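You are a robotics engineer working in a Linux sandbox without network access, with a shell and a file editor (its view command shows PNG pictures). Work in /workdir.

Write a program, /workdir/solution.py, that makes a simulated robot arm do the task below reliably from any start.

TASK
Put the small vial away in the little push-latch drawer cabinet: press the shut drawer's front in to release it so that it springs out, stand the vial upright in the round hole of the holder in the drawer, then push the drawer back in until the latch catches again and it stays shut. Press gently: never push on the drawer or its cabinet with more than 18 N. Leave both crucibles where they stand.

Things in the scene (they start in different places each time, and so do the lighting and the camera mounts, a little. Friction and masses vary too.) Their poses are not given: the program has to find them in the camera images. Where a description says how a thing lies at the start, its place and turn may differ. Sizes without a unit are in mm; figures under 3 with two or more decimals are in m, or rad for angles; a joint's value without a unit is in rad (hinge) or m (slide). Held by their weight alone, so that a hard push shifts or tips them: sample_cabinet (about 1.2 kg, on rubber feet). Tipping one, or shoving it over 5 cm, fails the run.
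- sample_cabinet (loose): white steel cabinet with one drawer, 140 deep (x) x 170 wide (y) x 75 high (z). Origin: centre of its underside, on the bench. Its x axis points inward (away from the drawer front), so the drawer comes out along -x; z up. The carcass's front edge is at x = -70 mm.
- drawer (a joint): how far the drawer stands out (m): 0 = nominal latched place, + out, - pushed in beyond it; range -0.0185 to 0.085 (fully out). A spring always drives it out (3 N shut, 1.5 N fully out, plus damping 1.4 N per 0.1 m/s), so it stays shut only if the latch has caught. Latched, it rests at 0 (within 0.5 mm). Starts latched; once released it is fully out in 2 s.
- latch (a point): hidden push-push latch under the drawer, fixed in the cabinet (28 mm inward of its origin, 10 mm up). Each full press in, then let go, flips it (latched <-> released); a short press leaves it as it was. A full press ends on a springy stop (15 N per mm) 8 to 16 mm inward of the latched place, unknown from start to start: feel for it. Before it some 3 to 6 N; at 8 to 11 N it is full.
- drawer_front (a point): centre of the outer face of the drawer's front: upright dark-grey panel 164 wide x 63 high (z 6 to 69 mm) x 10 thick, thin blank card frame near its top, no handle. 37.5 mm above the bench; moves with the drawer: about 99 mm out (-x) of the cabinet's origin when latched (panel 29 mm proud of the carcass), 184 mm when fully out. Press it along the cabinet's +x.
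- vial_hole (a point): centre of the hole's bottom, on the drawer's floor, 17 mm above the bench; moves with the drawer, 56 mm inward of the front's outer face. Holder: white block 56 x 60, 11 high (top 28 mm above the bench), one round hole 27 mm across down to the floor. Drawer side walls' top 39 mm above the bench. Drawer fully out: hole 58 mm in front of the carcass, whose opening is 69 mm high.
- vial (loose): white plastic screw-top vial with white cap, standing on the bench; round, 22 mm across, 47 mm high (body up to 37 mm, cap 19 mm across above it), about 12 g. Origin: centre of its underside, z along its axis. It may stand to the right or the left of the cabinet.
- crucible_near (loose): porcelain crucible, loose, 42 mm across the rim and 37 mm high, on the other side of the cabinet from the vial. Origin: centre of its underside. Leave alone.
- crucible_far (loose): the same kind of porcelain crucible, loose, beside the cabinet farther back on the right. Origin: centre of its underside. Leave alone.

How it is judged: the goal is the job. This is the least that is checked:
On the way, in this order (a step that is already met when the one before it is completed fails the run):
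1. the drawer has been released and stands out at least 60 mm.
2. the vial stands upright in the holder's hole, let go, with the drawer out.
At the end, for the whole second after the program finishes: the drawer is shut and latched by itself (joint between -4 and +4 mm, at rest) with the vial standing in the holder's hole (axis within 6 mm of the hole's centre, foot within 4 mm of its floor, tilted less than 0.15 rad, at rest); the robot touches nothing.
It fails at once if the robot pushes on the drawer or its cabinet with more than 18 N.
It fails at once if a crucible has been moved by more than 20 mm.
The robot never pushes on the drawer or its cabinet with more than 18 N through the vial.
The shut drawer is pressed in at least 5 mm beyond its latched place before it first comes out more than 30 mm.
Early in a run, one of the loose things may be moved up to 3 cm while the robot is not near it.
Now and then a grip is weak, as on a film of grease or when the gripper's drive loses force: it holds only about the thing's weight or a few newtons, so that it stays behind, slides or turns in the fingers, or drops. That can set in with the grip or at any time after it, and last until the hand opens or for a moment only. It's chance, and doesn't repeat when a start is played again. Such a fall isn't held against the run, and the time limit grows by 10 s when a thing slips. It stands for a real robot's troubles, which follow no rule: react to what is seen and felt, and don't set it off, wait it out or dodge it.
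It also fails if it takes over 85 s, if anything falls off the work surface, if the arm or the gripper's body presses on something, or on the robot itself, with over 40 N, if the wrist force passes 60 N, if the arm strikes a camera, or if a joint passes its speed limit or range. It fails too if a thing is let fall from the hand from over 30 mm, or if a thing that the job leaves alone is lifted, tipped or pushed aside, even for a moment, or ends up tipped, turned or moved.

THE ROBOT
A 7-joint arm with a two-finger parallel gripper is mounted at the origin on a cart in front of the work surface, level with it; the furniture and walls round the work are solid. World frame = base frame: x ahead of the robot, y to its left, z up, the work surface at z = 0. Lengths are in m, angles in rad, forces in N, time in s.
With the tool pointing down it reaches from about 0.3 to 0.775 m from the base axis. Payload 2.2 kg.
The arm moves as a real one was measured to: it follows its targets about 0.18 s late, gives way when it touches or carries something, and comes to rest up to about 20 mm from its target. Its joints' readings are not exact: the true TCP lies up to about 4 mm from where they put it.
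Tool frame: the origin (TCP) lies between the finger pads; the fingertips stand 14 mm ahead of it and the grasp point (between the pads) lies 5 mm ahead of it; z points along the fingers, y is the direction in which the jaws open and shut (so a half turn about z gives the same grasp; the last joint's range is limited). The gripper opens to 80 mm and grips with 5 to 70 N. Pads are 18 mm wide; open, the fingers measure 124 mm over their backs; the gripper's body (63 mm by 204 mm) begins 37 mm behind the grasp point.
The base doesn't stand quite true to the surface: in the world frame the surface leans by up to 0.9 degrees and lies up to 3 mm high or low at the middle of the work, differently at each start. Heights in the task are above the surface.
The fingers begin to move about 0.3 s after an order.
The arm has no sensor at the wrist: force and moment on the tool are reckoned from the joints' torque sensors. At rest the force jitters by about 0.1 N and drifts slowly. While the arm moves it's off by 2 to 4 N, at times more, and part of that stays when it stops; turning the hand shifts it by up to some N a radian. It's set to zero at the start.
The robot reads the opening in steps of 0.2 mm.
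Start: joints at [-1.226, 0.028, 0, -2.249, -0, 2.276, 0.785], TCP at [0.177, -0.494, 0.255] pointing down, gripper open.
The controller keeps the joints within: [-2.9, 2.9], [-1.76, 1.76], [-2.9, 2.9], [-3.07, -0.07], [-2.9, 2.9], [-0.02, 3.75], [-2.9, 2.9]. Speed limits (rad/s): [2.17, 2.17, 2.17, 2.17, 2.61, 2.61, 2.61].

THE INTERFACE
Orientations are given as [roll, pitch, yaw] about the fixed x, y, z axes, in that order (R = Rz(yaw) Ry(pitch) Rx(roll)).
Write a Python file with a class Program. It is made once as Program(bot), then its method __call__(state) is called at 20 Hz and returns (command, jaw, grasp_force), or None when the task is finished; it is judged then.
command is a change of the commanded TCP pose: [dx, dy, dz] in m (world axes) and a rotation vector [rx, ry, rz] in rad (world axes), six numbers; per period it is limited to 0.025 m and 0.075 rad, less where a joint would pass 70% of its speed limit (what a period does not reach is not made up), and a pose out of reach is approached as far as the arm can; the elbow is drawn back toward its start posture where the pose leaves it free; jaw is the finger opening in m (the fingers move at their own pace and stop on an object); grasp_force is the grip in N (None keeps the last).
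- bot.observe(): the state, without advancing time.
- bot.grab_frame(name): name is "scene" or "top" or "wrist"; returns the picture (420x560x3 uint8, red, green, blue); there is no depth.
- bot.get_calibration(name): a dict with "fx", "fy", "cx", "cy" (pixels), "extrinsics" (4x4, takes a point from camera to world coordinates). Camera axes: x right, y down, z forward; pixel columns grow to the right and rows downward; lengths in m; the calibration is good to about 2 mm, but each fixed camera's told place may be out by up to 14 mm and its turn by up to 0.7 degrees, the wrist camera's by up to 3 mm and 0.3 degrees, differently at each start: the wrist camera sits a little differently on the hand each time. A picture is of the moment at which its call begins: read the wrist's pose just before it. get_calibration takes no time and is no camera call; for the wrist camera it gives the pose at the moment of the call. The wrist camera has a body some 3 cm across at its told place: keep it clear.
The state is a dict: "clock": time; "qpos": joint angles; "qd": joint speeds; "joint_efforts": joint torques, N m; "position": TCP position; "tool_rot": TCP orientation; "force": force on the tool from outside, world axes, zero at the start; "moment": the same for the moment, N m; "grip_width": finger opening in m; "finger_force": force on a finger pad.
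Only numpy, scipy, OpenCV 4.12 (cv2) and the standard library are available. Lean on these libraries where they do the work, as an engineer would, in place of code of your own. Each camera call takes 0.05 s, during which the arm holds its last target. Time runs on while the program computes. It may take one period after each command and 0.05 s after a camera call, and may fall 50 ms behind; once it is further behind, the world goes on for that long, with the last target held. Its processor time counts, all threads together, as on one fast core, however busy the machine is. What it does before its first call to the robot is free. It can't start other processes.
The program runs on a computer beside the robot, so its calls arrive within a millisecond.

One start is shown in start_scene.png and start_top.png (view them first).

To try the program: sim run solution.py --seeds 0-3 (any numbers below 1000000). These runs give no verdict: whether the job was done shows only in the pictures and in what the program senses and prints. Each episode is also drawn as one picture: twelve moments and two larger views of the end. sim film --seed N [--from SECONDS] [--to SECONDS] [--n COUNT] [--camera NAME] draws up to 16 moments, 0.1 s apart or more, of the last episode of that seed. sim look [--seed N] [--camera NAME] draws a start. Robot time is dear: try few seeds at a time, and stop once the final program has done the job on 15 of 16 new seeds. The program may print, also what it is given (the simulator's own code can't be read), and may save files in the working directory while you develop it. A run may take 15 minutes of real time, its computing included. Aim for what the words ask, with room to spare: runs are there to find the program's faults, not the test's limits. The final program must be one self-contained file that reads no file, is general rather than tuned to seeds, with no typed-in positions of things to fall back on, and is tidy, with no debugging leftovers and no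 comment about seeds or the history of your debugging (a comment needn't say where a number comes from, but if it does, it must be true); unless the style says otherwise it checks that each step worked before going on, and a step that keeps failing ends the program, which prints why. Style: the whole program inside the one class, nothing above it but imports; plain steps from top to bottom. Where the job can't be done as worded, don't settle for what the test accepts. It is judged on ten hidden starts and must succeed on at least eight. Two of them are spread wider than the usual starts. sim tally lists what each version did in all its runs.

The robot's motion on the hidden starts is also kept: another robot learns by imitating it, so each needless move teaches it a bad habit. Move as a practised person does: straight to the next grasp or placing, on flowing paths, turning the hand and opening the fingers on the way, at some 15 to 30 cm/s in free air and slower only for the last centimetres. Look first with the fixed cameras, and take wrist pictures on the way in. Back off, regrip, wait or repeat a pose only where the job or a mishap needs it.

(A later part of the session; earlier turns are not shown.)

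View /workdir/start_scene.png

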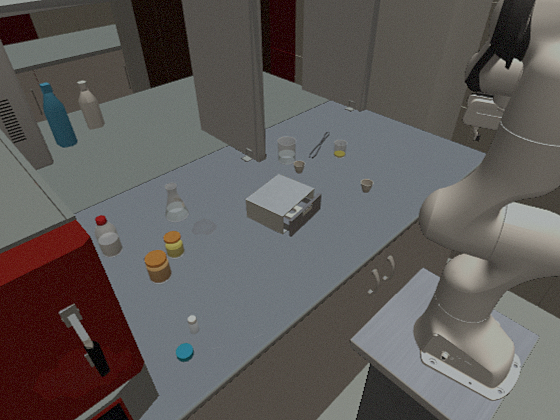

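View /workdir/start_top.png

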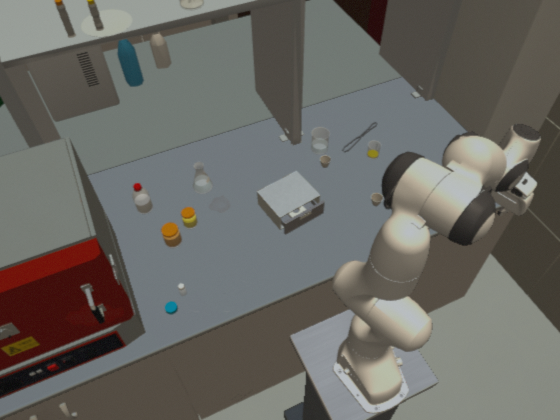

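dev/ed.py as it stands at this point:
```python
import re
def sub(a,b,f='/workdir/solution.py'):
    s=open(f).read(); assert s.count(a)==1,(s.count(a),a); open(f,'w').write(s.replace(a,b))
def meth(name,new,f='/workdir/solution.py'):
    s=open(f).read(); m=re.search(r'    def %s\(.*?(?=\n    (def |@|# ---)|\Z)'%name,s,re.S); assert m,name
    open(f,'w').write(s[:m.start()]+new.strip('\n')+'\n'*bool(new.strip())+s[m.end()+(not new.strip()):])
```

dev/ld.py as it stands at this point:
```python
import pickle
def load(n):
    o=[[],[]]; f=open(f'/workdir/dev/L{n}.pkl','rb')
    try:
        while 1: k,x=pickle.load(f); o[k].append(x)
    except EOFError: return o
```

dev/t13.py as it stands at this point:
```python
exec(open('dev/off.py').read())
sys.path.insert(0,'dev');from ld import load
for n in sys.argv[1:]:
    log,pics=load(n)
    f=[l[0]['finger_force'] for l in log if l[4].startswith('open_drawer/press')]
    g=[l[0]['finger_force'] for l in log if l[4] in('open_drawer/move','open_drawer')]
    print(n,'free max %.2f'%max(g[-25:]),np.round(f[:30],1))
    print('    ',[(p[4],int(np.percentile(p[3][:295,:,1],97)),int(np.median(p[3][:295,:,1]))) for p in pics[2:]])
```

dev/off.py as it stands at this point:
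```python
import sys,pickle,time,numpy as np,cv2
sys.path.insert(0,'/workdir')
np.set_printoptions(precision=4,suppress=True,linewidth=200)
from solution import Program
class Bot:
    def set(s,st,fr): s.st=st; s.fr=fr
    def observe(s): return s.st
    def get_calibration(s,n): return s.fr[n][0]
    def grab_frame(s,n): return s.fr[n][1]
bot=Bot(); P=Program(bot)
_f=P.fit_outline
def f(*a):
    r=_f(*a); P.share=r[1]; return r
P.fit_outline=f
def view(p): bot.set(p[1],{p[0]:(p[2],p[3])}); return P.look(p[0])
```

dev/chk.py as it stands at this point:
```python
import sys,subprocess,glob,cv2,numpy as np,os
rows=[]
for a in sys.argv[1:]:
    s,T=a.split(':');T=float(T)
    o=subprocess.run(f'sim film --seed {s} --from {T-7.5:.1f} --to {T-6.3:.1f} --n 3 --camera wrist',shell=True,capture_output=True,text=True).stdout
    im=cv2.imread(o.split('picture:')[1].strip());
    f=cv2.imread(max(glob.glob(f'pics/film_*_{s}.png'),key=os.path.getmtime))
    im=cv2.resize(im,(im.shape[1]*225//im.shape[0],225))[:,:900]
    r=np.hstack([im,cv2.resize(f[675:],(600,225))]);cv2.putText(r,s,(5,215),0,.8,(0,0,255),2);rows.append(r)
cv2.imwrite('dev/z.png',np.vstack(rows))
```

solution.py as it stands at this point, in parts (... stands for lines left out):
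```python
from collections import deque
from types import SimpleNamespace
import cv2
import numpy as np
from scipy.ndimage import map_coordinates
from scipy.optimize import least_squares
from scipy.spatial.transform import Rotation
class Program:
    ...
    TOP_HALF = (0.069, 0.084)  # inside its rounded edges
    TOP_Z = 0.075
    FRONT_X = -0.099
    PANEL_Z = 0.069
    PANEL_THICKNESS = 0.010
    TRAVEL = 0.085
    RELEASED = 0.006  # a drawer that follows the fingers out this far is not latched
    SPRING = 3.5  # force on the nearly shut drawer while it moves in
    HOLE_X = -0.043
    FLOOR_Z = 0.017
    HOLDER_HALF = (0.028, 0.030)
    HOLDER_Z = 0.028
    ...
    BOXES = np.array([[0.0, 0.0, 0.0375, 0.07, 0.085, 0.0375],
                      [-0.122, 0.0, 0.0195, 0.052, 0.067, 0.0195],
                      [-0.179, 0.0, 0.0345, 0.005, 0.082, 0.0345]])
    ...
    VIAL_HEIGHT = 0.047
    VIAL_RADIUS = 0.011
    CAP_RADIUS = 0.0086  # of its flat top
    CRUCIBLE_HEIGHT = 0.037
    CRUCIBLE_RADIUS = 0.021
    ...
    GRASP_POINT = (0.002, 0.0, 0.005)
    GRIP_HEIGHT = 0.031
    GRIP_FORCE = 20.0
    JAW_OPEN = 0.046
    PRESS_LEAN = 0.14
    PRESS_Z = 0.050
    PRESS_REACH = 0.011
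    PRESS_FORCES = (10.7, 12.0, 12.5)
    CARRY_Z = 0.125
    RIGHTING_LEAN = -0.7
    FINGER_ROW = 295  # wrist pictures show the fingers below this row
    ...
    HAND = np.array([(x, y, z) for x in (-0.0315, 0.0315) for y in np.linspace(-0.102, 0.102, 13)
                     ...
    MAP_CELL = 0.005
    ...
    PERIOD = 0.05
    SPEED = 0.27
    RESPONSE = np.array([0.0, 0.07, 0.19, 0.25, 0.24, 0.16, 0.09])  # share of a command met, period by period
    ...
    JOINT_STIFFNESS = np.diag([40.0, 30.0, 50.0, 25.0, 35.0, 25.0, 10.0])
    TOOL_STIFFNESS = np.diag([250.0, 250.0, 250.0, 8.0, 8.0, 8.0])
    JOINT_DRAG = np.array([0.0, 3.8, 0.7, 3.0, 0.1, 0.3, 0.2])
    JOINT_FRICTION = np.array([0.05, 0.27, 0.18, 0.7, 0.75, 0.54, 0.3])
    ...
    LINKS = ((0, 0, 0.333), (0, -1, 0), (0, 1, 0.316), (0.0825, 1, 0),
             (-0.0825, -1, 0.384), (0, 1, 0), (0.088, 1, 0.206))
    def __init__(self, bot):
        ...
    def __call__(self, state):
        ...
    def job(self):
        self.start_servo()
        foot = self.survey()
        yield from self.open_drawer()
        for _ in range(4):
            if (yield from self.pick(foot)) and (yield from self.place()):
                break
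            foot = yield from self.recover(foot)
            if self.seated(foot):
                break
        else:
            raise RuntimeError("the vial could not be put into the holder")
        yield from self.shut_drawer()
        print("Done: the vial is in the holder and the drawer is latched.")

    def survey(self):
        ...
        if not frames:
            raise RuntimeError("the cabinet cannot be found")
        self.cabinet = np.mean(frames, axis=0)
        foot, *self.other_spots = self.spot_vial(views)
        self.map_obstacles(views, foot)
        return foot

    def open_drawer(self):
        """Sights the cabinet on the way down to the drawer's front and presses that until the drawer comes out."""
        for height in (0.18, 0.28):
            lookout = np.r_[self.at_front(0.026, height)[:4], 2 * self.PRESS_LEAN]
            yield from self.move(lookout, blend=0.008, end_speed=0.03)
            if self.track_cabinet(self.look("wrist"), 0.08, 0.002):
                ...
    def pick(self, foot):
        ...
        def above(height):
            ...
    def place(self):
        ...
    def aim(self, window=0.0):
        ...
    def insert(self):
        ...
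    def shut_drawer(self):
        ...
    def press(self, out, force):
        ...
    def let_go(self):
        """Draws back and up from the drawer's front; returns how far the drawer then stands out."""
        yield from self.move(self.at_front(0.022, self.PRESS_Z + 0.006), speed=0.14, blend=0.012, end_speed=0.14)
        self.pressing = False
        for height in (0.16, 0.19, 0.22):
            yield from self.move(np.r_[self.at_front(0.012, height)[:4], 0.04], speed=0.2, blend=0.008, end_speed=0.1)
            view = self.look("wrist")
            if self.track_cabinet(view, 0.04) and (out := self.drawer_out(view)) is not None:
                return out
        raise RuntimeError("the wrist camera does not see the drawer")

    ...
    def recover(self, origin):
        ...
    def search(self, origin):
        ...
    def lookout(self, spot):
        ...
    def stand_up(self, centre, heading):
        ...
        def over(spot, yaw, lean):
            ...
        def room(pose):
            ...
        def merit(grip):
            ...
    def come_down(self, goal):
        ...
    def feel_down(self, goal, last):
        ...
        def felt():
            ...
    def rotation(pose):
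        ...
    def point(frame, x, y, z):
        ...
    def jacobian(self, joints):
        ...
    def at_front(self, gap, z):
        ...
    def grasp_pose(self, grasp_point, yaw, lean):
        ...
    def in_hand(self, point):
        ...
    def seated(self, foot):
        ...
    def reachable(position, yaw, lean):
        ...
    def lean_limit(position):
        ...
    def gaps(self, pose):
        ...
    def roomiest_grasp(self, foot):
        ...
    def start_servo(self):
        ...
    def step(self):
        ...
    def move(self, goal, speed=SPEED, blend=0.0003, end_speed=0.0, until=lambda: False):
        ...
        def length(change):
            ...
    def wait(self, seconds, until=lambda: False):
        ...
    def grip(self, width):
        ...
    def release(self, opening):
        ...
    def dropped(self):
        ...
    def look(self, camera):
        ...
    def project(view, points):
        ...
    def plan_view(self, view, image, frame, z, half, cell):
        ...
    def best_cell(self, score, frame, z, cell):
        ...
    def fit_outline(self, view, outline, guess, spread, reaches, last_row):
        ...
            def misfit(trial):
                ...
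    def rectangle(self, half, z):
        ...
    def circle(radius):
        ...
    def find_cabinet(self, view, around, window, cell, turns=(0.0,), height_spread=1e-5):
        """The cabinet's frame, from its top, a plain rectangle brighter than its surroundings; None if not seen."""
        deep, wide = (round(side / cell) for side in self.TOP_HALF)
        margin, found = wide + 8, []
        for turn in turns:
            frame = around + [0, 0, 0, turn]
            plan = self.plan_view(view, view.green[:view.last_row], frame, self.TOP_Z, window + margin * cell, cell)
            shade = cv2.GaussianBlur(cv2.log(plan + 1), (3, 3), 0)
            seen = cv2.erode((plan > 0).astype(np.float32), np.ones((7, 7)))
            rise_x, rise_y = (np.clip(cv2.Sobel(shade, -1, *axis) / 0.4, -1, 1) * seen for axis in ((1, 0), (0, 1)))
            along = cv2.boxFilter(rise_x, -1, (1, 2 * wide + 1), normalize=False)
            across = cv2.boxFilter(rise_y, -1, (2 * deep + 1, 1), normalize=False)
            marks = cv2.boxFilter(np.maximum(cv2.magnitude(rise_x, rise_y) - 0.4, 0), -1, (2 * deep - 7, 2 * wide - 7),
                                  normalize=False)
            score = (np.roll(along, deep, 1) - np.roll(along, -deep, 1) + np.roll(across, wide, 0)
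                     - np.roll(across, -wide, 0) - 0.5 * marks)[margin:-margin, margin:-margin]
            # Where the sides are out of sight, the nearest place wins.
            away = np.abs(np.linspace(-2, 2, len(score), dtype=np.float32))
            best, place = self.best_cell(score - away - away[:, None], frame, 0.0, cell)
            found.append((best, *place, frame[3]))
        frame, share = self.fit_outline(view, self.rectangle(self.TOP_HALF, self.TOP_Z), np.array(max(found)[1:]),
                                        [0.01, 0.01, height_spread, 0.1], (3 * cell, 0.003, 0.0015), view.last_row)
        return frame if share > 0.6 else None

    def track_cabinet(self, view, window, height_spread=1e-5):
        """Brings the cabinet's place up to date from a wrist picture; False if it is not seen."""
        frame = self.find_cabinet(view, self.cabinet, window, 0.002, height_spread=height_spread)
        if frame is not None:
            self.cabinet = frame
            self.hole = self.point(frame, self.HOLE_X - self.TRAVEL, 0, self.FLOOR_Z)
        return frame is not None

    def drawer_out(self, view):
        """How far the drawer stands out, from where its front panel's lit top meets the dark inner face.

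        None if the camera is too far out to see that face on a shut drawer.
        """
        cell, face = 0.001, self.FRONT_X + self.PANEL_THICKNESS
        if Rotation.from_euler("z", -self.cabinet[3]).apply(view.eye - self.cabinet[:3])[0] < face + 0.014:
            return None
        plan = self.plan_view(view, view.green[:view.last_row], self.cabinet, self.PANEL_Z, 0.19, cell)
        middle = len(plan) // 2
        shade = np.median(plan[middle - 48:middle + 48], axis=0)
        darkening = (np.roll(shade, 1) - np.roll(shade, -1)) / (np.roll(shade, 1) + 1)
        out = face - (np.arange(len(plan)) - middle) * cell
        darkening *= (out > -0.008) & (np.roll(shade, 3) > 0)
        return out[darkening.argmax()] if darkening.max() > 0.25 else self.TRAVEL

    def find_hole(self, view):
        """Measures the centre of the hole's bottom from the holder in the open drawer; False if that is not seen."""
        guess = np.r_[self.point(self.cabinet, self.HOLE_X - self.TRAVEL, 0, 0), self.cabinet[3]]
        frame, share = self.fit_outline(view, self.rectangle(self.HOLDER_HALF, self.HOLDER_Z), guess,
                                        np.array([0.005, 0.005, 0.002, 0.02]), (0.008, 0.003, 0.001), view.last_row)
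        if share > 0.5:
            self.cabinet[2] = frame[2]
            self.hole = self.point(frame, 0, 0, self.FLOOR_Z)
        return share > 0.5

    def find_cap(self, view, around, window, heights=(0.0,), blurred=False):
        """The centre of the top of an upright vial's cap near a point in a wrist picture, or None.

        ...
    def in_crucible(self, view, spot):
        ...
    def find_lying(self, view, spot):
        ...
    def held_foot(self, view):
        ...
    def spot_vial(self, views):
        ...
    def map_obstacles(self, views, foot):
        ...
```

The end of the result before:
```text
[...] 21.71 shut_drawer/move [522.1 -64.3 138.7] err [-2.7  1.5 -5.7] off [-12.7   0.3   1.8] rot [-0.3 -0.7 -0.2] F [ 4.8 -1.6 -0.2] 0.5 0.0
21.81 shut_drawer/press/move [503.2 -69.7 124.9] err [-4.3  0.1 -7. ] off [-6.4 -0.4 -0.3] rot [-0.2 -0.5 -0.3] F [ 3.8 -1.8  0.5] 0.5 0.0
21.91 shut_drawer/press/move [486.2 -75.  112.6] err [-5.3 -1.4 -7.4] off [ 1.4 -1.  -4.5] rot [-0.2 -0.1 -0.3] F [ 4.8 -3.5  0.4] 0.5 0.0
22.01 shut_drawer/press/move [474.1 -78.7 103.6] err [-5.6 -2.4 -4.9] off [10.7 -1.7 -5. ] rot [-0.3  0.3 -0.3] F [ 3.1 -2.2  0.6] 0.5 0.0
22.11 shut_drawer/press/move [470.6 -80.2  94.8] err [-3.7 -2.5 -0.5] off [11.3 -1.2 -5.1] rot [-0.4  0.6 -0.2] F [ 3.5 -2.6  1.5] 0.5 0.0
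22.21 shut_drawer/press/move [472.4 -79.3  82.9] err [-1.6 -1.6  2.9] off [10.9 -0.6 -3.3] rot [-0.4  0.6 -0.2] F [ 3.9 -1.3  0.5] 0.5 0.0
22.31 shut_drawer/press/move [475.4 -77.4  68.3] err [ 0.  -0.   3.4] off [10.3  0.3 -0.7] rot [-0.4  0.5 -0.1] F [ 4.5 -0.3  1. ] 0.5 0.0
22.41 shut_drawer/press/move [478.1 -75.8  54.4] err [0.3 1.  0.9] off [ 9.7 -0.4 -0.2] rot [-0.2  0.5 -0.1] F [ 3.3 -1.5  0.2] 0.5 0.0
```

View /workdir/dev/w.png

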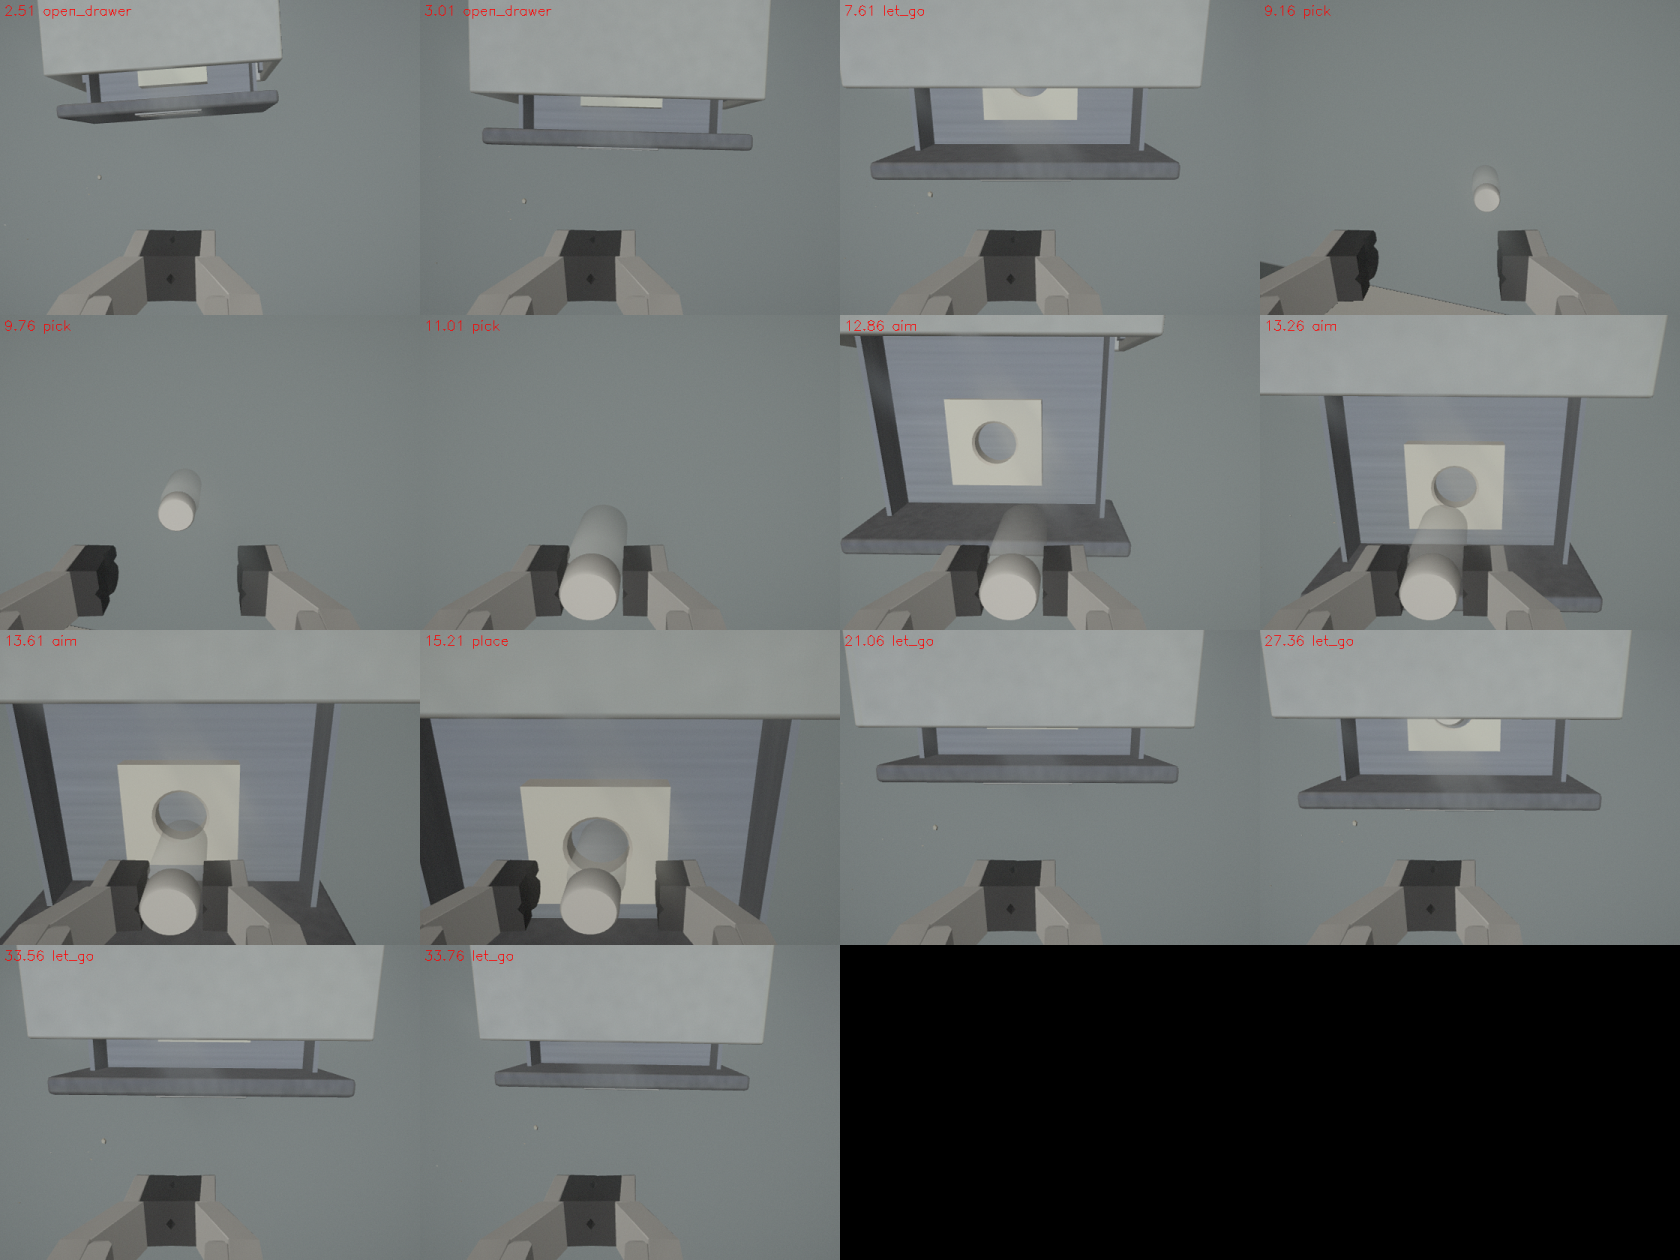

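```bash
cd /workdir; cat > dev/e16.py <<'E'
from ed import *
meth('drawer_out','''
    def drawer_out(self, view):
        """How far the drawer stands out, from the edges of its front panel's top and of its dark inner face.

        None if the camera is too far out to see that face on a shut drawer.
        """
        face = self.FRONT_X + self.PANEL_THICKNESS
        if Rotation.from_euler("z", -self.cabinet[3]).apply(view.eye - self.cabinet[:3])[0] < face + 0.014:
            return None
        outs = np.arange(-0.004, self.TRAVEL, 0.0005)
        shade = np.log(cv2.GaussianBlur(view.green[:view.last_row], (0, 0), 1.5) + 1)

        def brightening(x, z):
            """The step in shade inward across a line on the drawer, for each place that the drawer may have."""
            sides = [self.project(view, self.point(self.cabinet, x - outs + step, np.linspace(-0.05, 0.05, 21)[:, None], z))
                     for step in (0.0015, -0.0015)]
            inner, outer = (map_coordinates(shade, [side[..., 1], side[..., 0]], order=1, mode="nearest")
                            for side in sides)
            return np.tanh(np.median(inner - outer, axis=0) / 0.3)

        score = (np.abs(brightening(self.FRONT_X, self.PANEL_Z)) - brightening(face, self.PANEL_Z)
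                 + brightening(face, self.FLOOR_Z))
        return outs[score.argmax()]
''')
E
cd dev; python3 e16.py; cd ..; sed -i 's/        return outs\[score.argmax()\]/        return outs[score.argmax()]/' solution.py
cat > dev/t21.py <<'E'
exec(open('dev/off.py').read().replace("from solution import Program","exec(open('solution.py').read().replace('return outs[score.argmax()]','o=outs[score.argmax()];return np.round([1000*o,score.max(),score[abs(outs-o)>.005].max()],2)'))"))
sys.path.insert(0,'dev');from ld import load
for n in '10139 12616 912616 13114 12457 12996 14356 11839 11620 12763 10399 13407 11571 10752 9651 14560 13157'.split():
    log,pics=load(n);bot.set(pics[0][1],{p[0]:(p[2],p[3]) for p in pics[:2]});P.survey();o=[]
    for p in pics[2:]:
        w=view(p)
        if p[4]=='open_drawer': P.track_cabinet(w,.08,.002)
        if p[4]=='aim': P.track_cabinet(w,0);P.find_hole(w)
        if p[4]=='let_go': ok=P.track_cabinet(w,.04);o.append((ok,round(float(P.share),2),P.drawer_out(w)))
    print(n,*o)
E
python3 dev/t21.py
```

```text
10139 (True, 0.93, array([19.  ,  2.32,  0.93])) (True, 0.64, array([1.  , 2.34, 0.43])) (True, 0.91, array([19.  ,  2.26,  0.93])) (False, 0.55, array([1.  , 2.37, 0.57])) (True, 0.78, array([1.  , 2.26, 0.39]))
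12616 (True, 1.0, array([17.5 ,  2.58,  1.02])) (True, 1.0, array([0.  , 2.63, 0.3 ]))
912616 (True, 1.0, array([18.  ,  2.57,  1.17])) (True, 0.7, array([2.5 , 0.59, 0.21])) (True, 0.98, array([14.  ,  2.56,  0.92])) (True, 0.82, array([-4.  ,  0.74,  0.62]))
13114 (True, 0.97, array([18.5 ,  2.38,  1.17])) (True, 0.69, array([0.5 , 2.47, 0.25]))
12457 (True, 0.91, None) (True, 1.0, array([0.5 , 2.39, 0.51]))
12996 (True, 1.0, array([17.  ,  2.38,  1.  ])) (True, 0.79, array([0.5 , 2.5 , 0.27]))
14356 (True, 0.83, array([18.  ,  2.34,  0.92])) (True, 0.88, array([1.  , 2.48, 0.53]))
11839 (True, 0.91, array([16.  ,  2.27,  1.26])) (True, 1.0, array([0.  , 2.41, 0.28]))
11620 (True, 1.0, array([17.  ,  2.23,  1.08])) (True, 0.97, array([0.5 , 2.34, 0.2 ]))
12763 (True, 1.0, array([18.  ,  1.98,  1.01])) (True, 0.83, array([0.  , 2.07, 0.15]))
10399 (True, 0.69, array([15.  ,  2.01,  1.38])) (True, 0.74, array([0.  , 2.04, 0.18]))
13407 (True, 1.0, None) (True, 0.96, array([0.5 , 2.65, 0.27]))
11571 (True, 0.97, array([16.5 ,  2.37,  1.4 ])) (True, 0.97, array([0.  , 2.4 , 0.07]))
10752 (True, 0.97, array([16.5 ,  2.09,  1.24])) (True, 0.86, array([0.5 , 2.17, 0.15]))
9651 (True, 1.0, None) (True, 1.0, array([0.5 , 2.43, 0.43]))
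14560 (True, 1.0, None) (True, 1.0, array([1.  , 2.32, 0.26]))
13157 (True, 1.0, None) (True, 1.0, array([0.  , 2.46, 0.32]))
```

```bash
cd /workdir; sed -i 's/ok=P.track_cabinet(w,.04)/ok=P.track_cabinet(w,.04,.002)/; s/round(float(P.share),2),P/round(float(P.share),2),round(1000*float(P.cabinet[2])),P/' dev/t21.py; python3 dev/t21.py
```

```text
10139 (True, 0.94, -11, array([21.  ,  2.32,  0.97])) (True, 0.78, -5, array([1.  , 2.37, 0.47])) (True, 0.97, -4, array([19.5 ,  2.27,  0.93])) (True, 0.79, -4, array([1.  , 2.37, 0.58])) (True, 0.98, -4, array([1.  , 2.26, 0.42]))
12616 (True, 1.0, -2, array([18.  ,  2.56,  1.02])) (True, 1.0, -2, array([0.  , 2.63, 0.3 ]))
912616 (True, 1.0, -2, array([18.  ,  2.57,  1.18])) (True, 0.73, -2, array([2.  , 0.61, 0.19])) (True, 1.0, -2, array([14.  ,  2.55,  0.93])) (True, 0.82, -2, array([-4.  ,  0.72,  0.61]))
13114 (True, 0.97, -3, array([19.5 ,  2.38,  1.33])) (True, 0.79, 2, array([0.5 , 2.48, 0.24]))
12457 (True, 0.91, -3, None) (True, 1.0, 2, array([0.  , 2.39, 0.5 ]))
12996 (True, 0.94, -2, array([18.  ,  2.37,  1.  ])) (True, 0.86, 0, array([0.5 , 2.5 , 0.28]))
14356 (True, 0.91, -1, array([17.5 ,  2.33,  0.91])) (True, 0.9, -3, array([1.  , 2.48, 0.55]))
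11839 (True, 1.0, 4, array([16.5 ,  2.26,  1.27])) (True, 1.0, 2, array([0.  , 2.4 , 0.27]))
11620 (True, 1.0, 3, array([17.  ,  2.24,  1.08])) (True, 0.97, 2, array([0.5 , 2.35, 0.19]))
12763 (True, 1.0, 3, array([18.5 ,  1.99,  1.01])) (True, 0.83, 3, array([0.  , 2.07, 0.15]))
10399 (True, 0.83, 3, array([15.5 ,  2.  ,  1.42])) (True, 0.86, 0, array([-0.5 ,  2.05,  0.18]))
13407 (True, 1.0, 0, None) (True, 1.0, -1, array([0.5 , 2.65, 0.27]))
11571 (True, 1.0, -1, array([16.5 ,  2.36,  1.38])) (True, 1.0, -1, array([-0.5 ,  2.4 ,  0.08]))
10752 (True, 1.0, 1, array([16.5 ,  2.08,  1.25])) (True, 1.0, 1, array([0.5 , 2.18, 0.16]))
9651 (True, 0.96, 3, None) (True, 1.0, 4, array([0.5 , 2.42, 0.44]))
14560 (True, 1.0, -2, None) (True, 1.0, -1, array([1.  , 2.31, 0.3 ]))
13157 (True, 1.0, -3, None) (True, 0.96, -1, array([0.  , 2.45, 0.32]))
```

```bash
cd /workdir; cat > dev/e17.py <<'E'
from ed import *
sub("        return frame if share > 0.6 else None","        return frame if share > 0.5 else None")
sub("        return outs[score.argmax()]\n","        return outs[score.argmax()] if score.max() > 1.4 else self.TRAVEL  # else the panel has left the picture\n")
sub('''        def brightening(x, z):''','''        across = np.linspace(-0.05, 0.05, 21)[:, None]

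        def brightening(x, z):''')
sub("+ 1)\n\n        across","+ 1)\n        across")
sub("x - outs + step, np.linspace(-0.05, 0.05, 21)[:, None], z))","x - outs + step, across, z))")
E
cd dev; python3 e17.py; cd ..; awk 'length>120{print NR": "length}' solution.py; md5sum solution.py; sim run solution.py --seeds 301,400-404 | grep -v drawn | tee dev/o1.txt
```

```text
e07cc289b79885574939cb00f6712264  solution.py
seed 301: ran (22.86 s, 0.06 s of it while the program computed)
  peaks (forces smoothed over 0.04 s; joint_speed as a share of its limit): {'wrist_N': 11.88, 'joint_speed': 0.44}
  printed:
    Done: the vial is in the holder and the drawer is latched.
seed 400: ran (23.67 s, 0.07 s of it while the program computed)
  peaks (forces smoothed over 0.04 s; joint_speed as a share of its limit): {'wrist_N': 11.23, 'joint_speed': 0.44}
  printed:
    Done: the vial is in the holder and the drawer is latched.
seed 401: ran (23.57 s, 0.07 s of it while the program computed)
  peaks (forces smoothed over 0.04 s; joint_speed as a share of its limit): {'wrist_N': 11.06, 'joint_speed': 0.41}
  printed:
    Done: the vial is in the holder and the drawer is latched.
seed 402: ran (25.87 s, 0.07 s of it while the program computed)
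  peaks (forces smoothed over 0.04 s; joint_speed as a share of its limit): {'wrist_N': 11.59, 'joint_speed': 0.4}
  printed:
    The vial slipped out of the fingers.
    Done: the vial is in the holder and the drawer is latched.
seed 403: ran (22.57 s, 0.07 s of it while the program computed)
  peaks (forces smoothed over 0.04 s; joint_speed as a share of its limit): {'wrist_N': 11.89, 'joint_speed': 0.38}
  printed:
    Done: the vial is in the holder and the drawer is latched.
seed 404: ran (21.51 s, 0.06 s of it while the program computed)
  peaks (forces smoothed over 0.04 s; joint_speed as a share of its limit): {'wrist_N': 12.92, 'joint_speed': 0.35}
  printed:
    Done: the vial is in the holder and the drawer is latched.
6 run
```

```bash
cd /workdir; sim run solution.py --seeds 405-410 | grep -v drawn | tee dev/o2.txt
```

```text
seed 405: ran (22.13 s, 0.08 s of it while the program computed)
  peaks (forces smoothed over 0.04 s; joint_speed as a share of its limit): {'wrist_N': 12.14, 'joint_speed': 0.44}
  printed:
    Done: the vial is in the holder and the drawer is latched.
seed 406: ran (25.47 s, 0.07 s of it while the program computed)
  peaks (forces smoothed over 0.04 s; joint_speed as a share of its limit): {'wrist_N': 11.66, 'joint_speed': 0.62}
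  printed:
    The vial is not where it was expected.
    The vial did not go into the hole.
    Done: the vial is in the holder and the drawer is latched.
seed 407: ran (22.43 s, 0.08 s of it while the program computed)
  peaks (forces smoothed over 0.04 s; joint_speed as a share of its limit): {'wrist_N': 11.58, 'joint_speed': 0.36}
  printed:
    Done: the vial is in the holder and the drawer is latched.
seed 408: ran (21.87 s, 0.07 s of it while the program computed)
  peaks (forces smoothed over 0.04 s; joint_speed as a share of its limit): {'wrist_N': 11.93, 'joint_speed': 0.47}
  printed:
    Done: the vial is in the holder and the drawer is latched.
seed 409: ran (22.71 s, 0.06 s of it while the program computed)
  peaks (forces smoothed over 0.04 s; joint_speed as a share of its limit): {'wrist_N': 11.44, 'joint_speed': 0.36}
  printed:
    Done: the vial is in the holder and the drawer is latched.
seed 410: ran (22.16 s, 0.06 s of it while the program computed)
  peaks (forces smoothed over 0.04 s; joint_speed as a share of its limit): {'wrist_N': 13.31, 'joint_speed': 0.41}
  printed:
    Done: the vial is in the holder and the drawer is latched.
6 run
```

```bash
cd /workdir; sim run solution.py --seeds 411-415 | grep -v drawn | tee dev/o3.txt; A=$(cat dev/o1.txt dev/o2.txt dev/o3.txt | grep -oP 'seed \K4\d+: ran \([\d.]+' | sed 's/ ran (//'); echo $A; sed -i "s/--n 3 --camera/--n 4 --camera/; s/{T-7.5:.1f}/{T-8.1:.1f}/; s/{T-6.3:.1f}/{T-6.6:.1f}/" dev/chk.py; python3 dev/chk.py $(echo $A | cut -d' ' -f1-8); cp dev/z.png dev/a.png; python3 dev/chk.py $(echo $A | cut -d' ' -f9-16); python3 -c "
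import cv2,numpy as np
cv2.imwrite('dev/z.png',np.hstack([cv2.imread('dev/a.png'),cv2.imread('dev/z.png')]))"; sim tally | tail -6
```

View /workdir/dev/z.png

```text
seed 411: ran (22.68 s, 0.08 s of it while the program computed)
  peaks (forces smoothed over 0.04 s; joint_speed as a share of its limit): {'wrist_N': 12.29, 'joint_speed': 0.35}
  printed:
    Done: the vial is in the holder and the drawer is latched.
seed 412: ran (22.48 s, 0.08 s of it while the program computed)
  peaks (forces smoothed over 0.04 s; joint_speed as a share of its limit): {'wrist_N': 12.84, 'joint_speed': 0.36}
  printed:
    Done: the vial is in the holder and the drawer is latched.
seed 413: ran (23.69 s, 0.09 s of it while the program computed)
  peaks (forces smoothed over 0.04 s; joint_speed as a share of its limit): {'wrist_N': 10.86, 'joint_speed': 0.37}
  printed:
    Done: the vial is in the holder and the drawer is latched.
seed 414: ran (21.45 s, 0.1 s of it while the program computed)
  peaks (forces smoothed over 0.04 s; joint_speed as a share of its limit): {'wrist_N': 12.22, 'joint_speed': 0.4}
  printed:
    Done: the vial is in the holder and the drawer is latched.
seed 415: ran (18.76 s, 0.06 s of it while the program computed)
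  peaks (forces smoothed over 0.04 s; joint_speed as a share of its limit): {'wrist_N': 11.68, 'joint_speed': 0.31}
  printed:
    The vial did not go into the hole.
    The vial did not go into the hole.
    The vial did not go into the hole.
    Stopped: the vial does not go into the hole
5 run
400:23.67 401:23.57 402:25.87 403:22.57 404:21.51 405:22.13 406:25.47 407:22.43 408:21.87 409:22.71 410:22.16 411:22.68 412:22.48 413:23.69 414:21.45 415:18.76
version 16, solution.py: 6 runs, on seeds 111-112,200-203; peak wrist force 41 N, highest fall 2 mm, largest shift of a thing to be left alone 0 mm
version 17, dev/run.py: 1 runs, on seeds 202; peak wrist force 41 N, highest fall 1 mm, largest shift of a thing to be left alone 0 mm
version 18, dev/run.py: 3 runs, on seeds 8,12,202; peak wrist force 12 N, highest fall 0 mm, largest shift of a thing to be left alone 0 mm
version 19, solution.py: 6 runs, on seeds 300-305; peak wrist force 13 N, highest fall 0 mm, largest shift of a thing to be left alone 0 mm
version 20, dev/run.py: 1 runs, on seeds 301; peak wrist force 13 N, highest fall 0 mm, largest shift of a thing to be left alone 0 mm
version 21, solution.py as it stands: 17 runs, on seeds 301,400-415; peak wrist force 13 N, highest fall 0 mm, largest shift of a thing to be left alone 0 mm
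```

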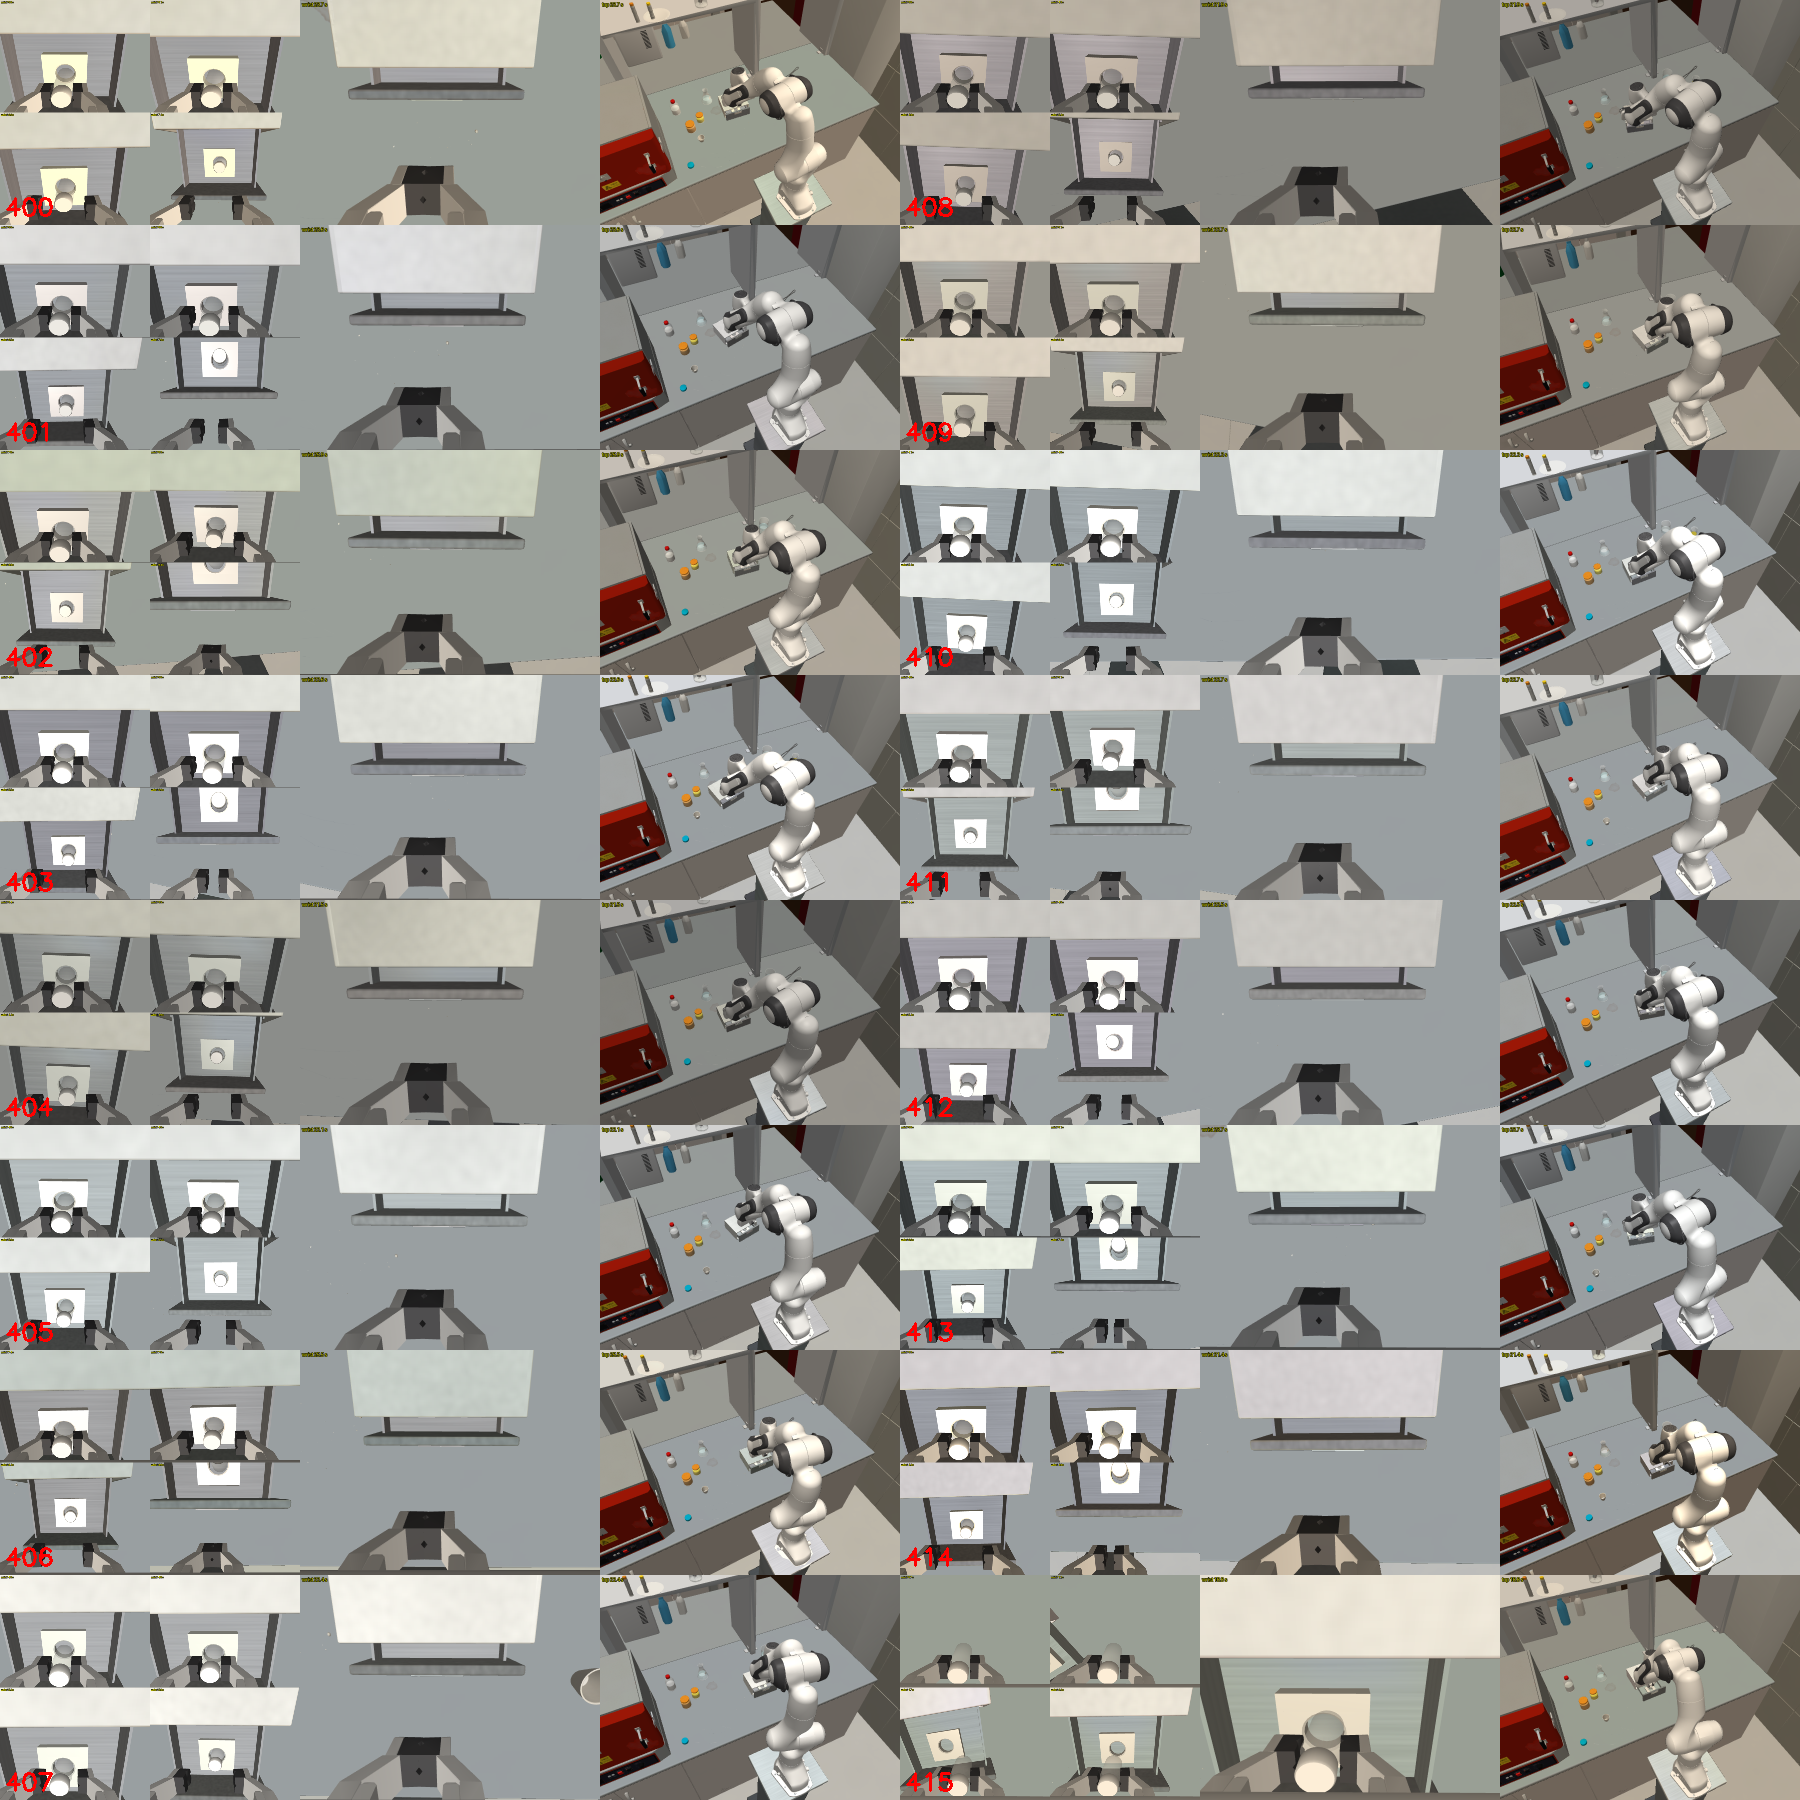

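```bash
cd /workdir; P=$(sim film --seed 415 --from 9.8 --to 18.7 --n 16 --camera wrist | sed 's/picture: //'); cp $P dev/a.png; md5sum solution.py; head -12 solution.py; grep -nE "seed|open\(|pickle|debug" solution.py; wc -l solution.py
```

View /workdir/dev/a.png

```text
e07cc289b79885574939cb00f6712264  solution.py
from collections import deque
from types import SimpleNamespace

import cv2
import numpy as np
from scipy.ndimage import map_coordinates
from scipy.optimize import least_squares
from scipy.spatial.transform import Rotation


class Program:
    """Opens the push-latch drawer, stands the vial in its holder and shuts the drawer again.
813 solution.py
```

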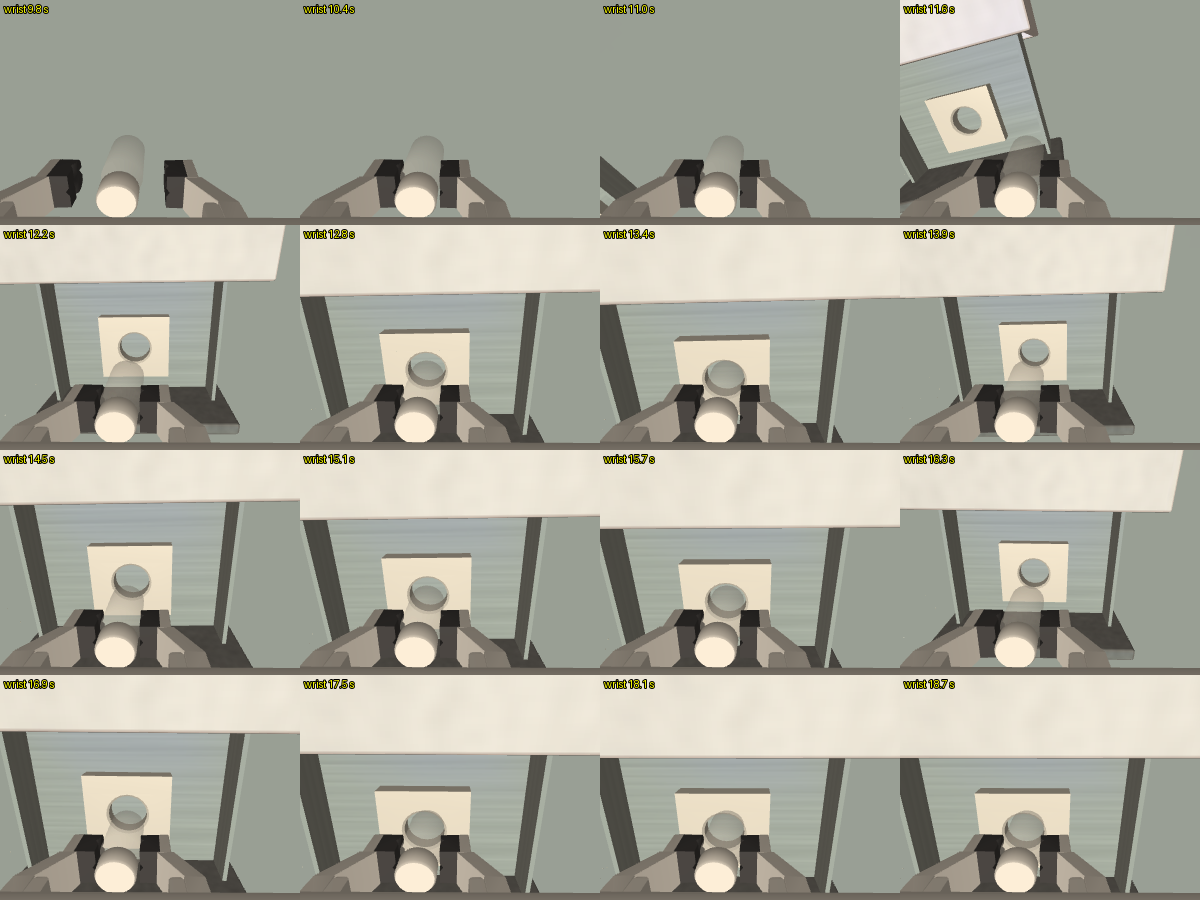

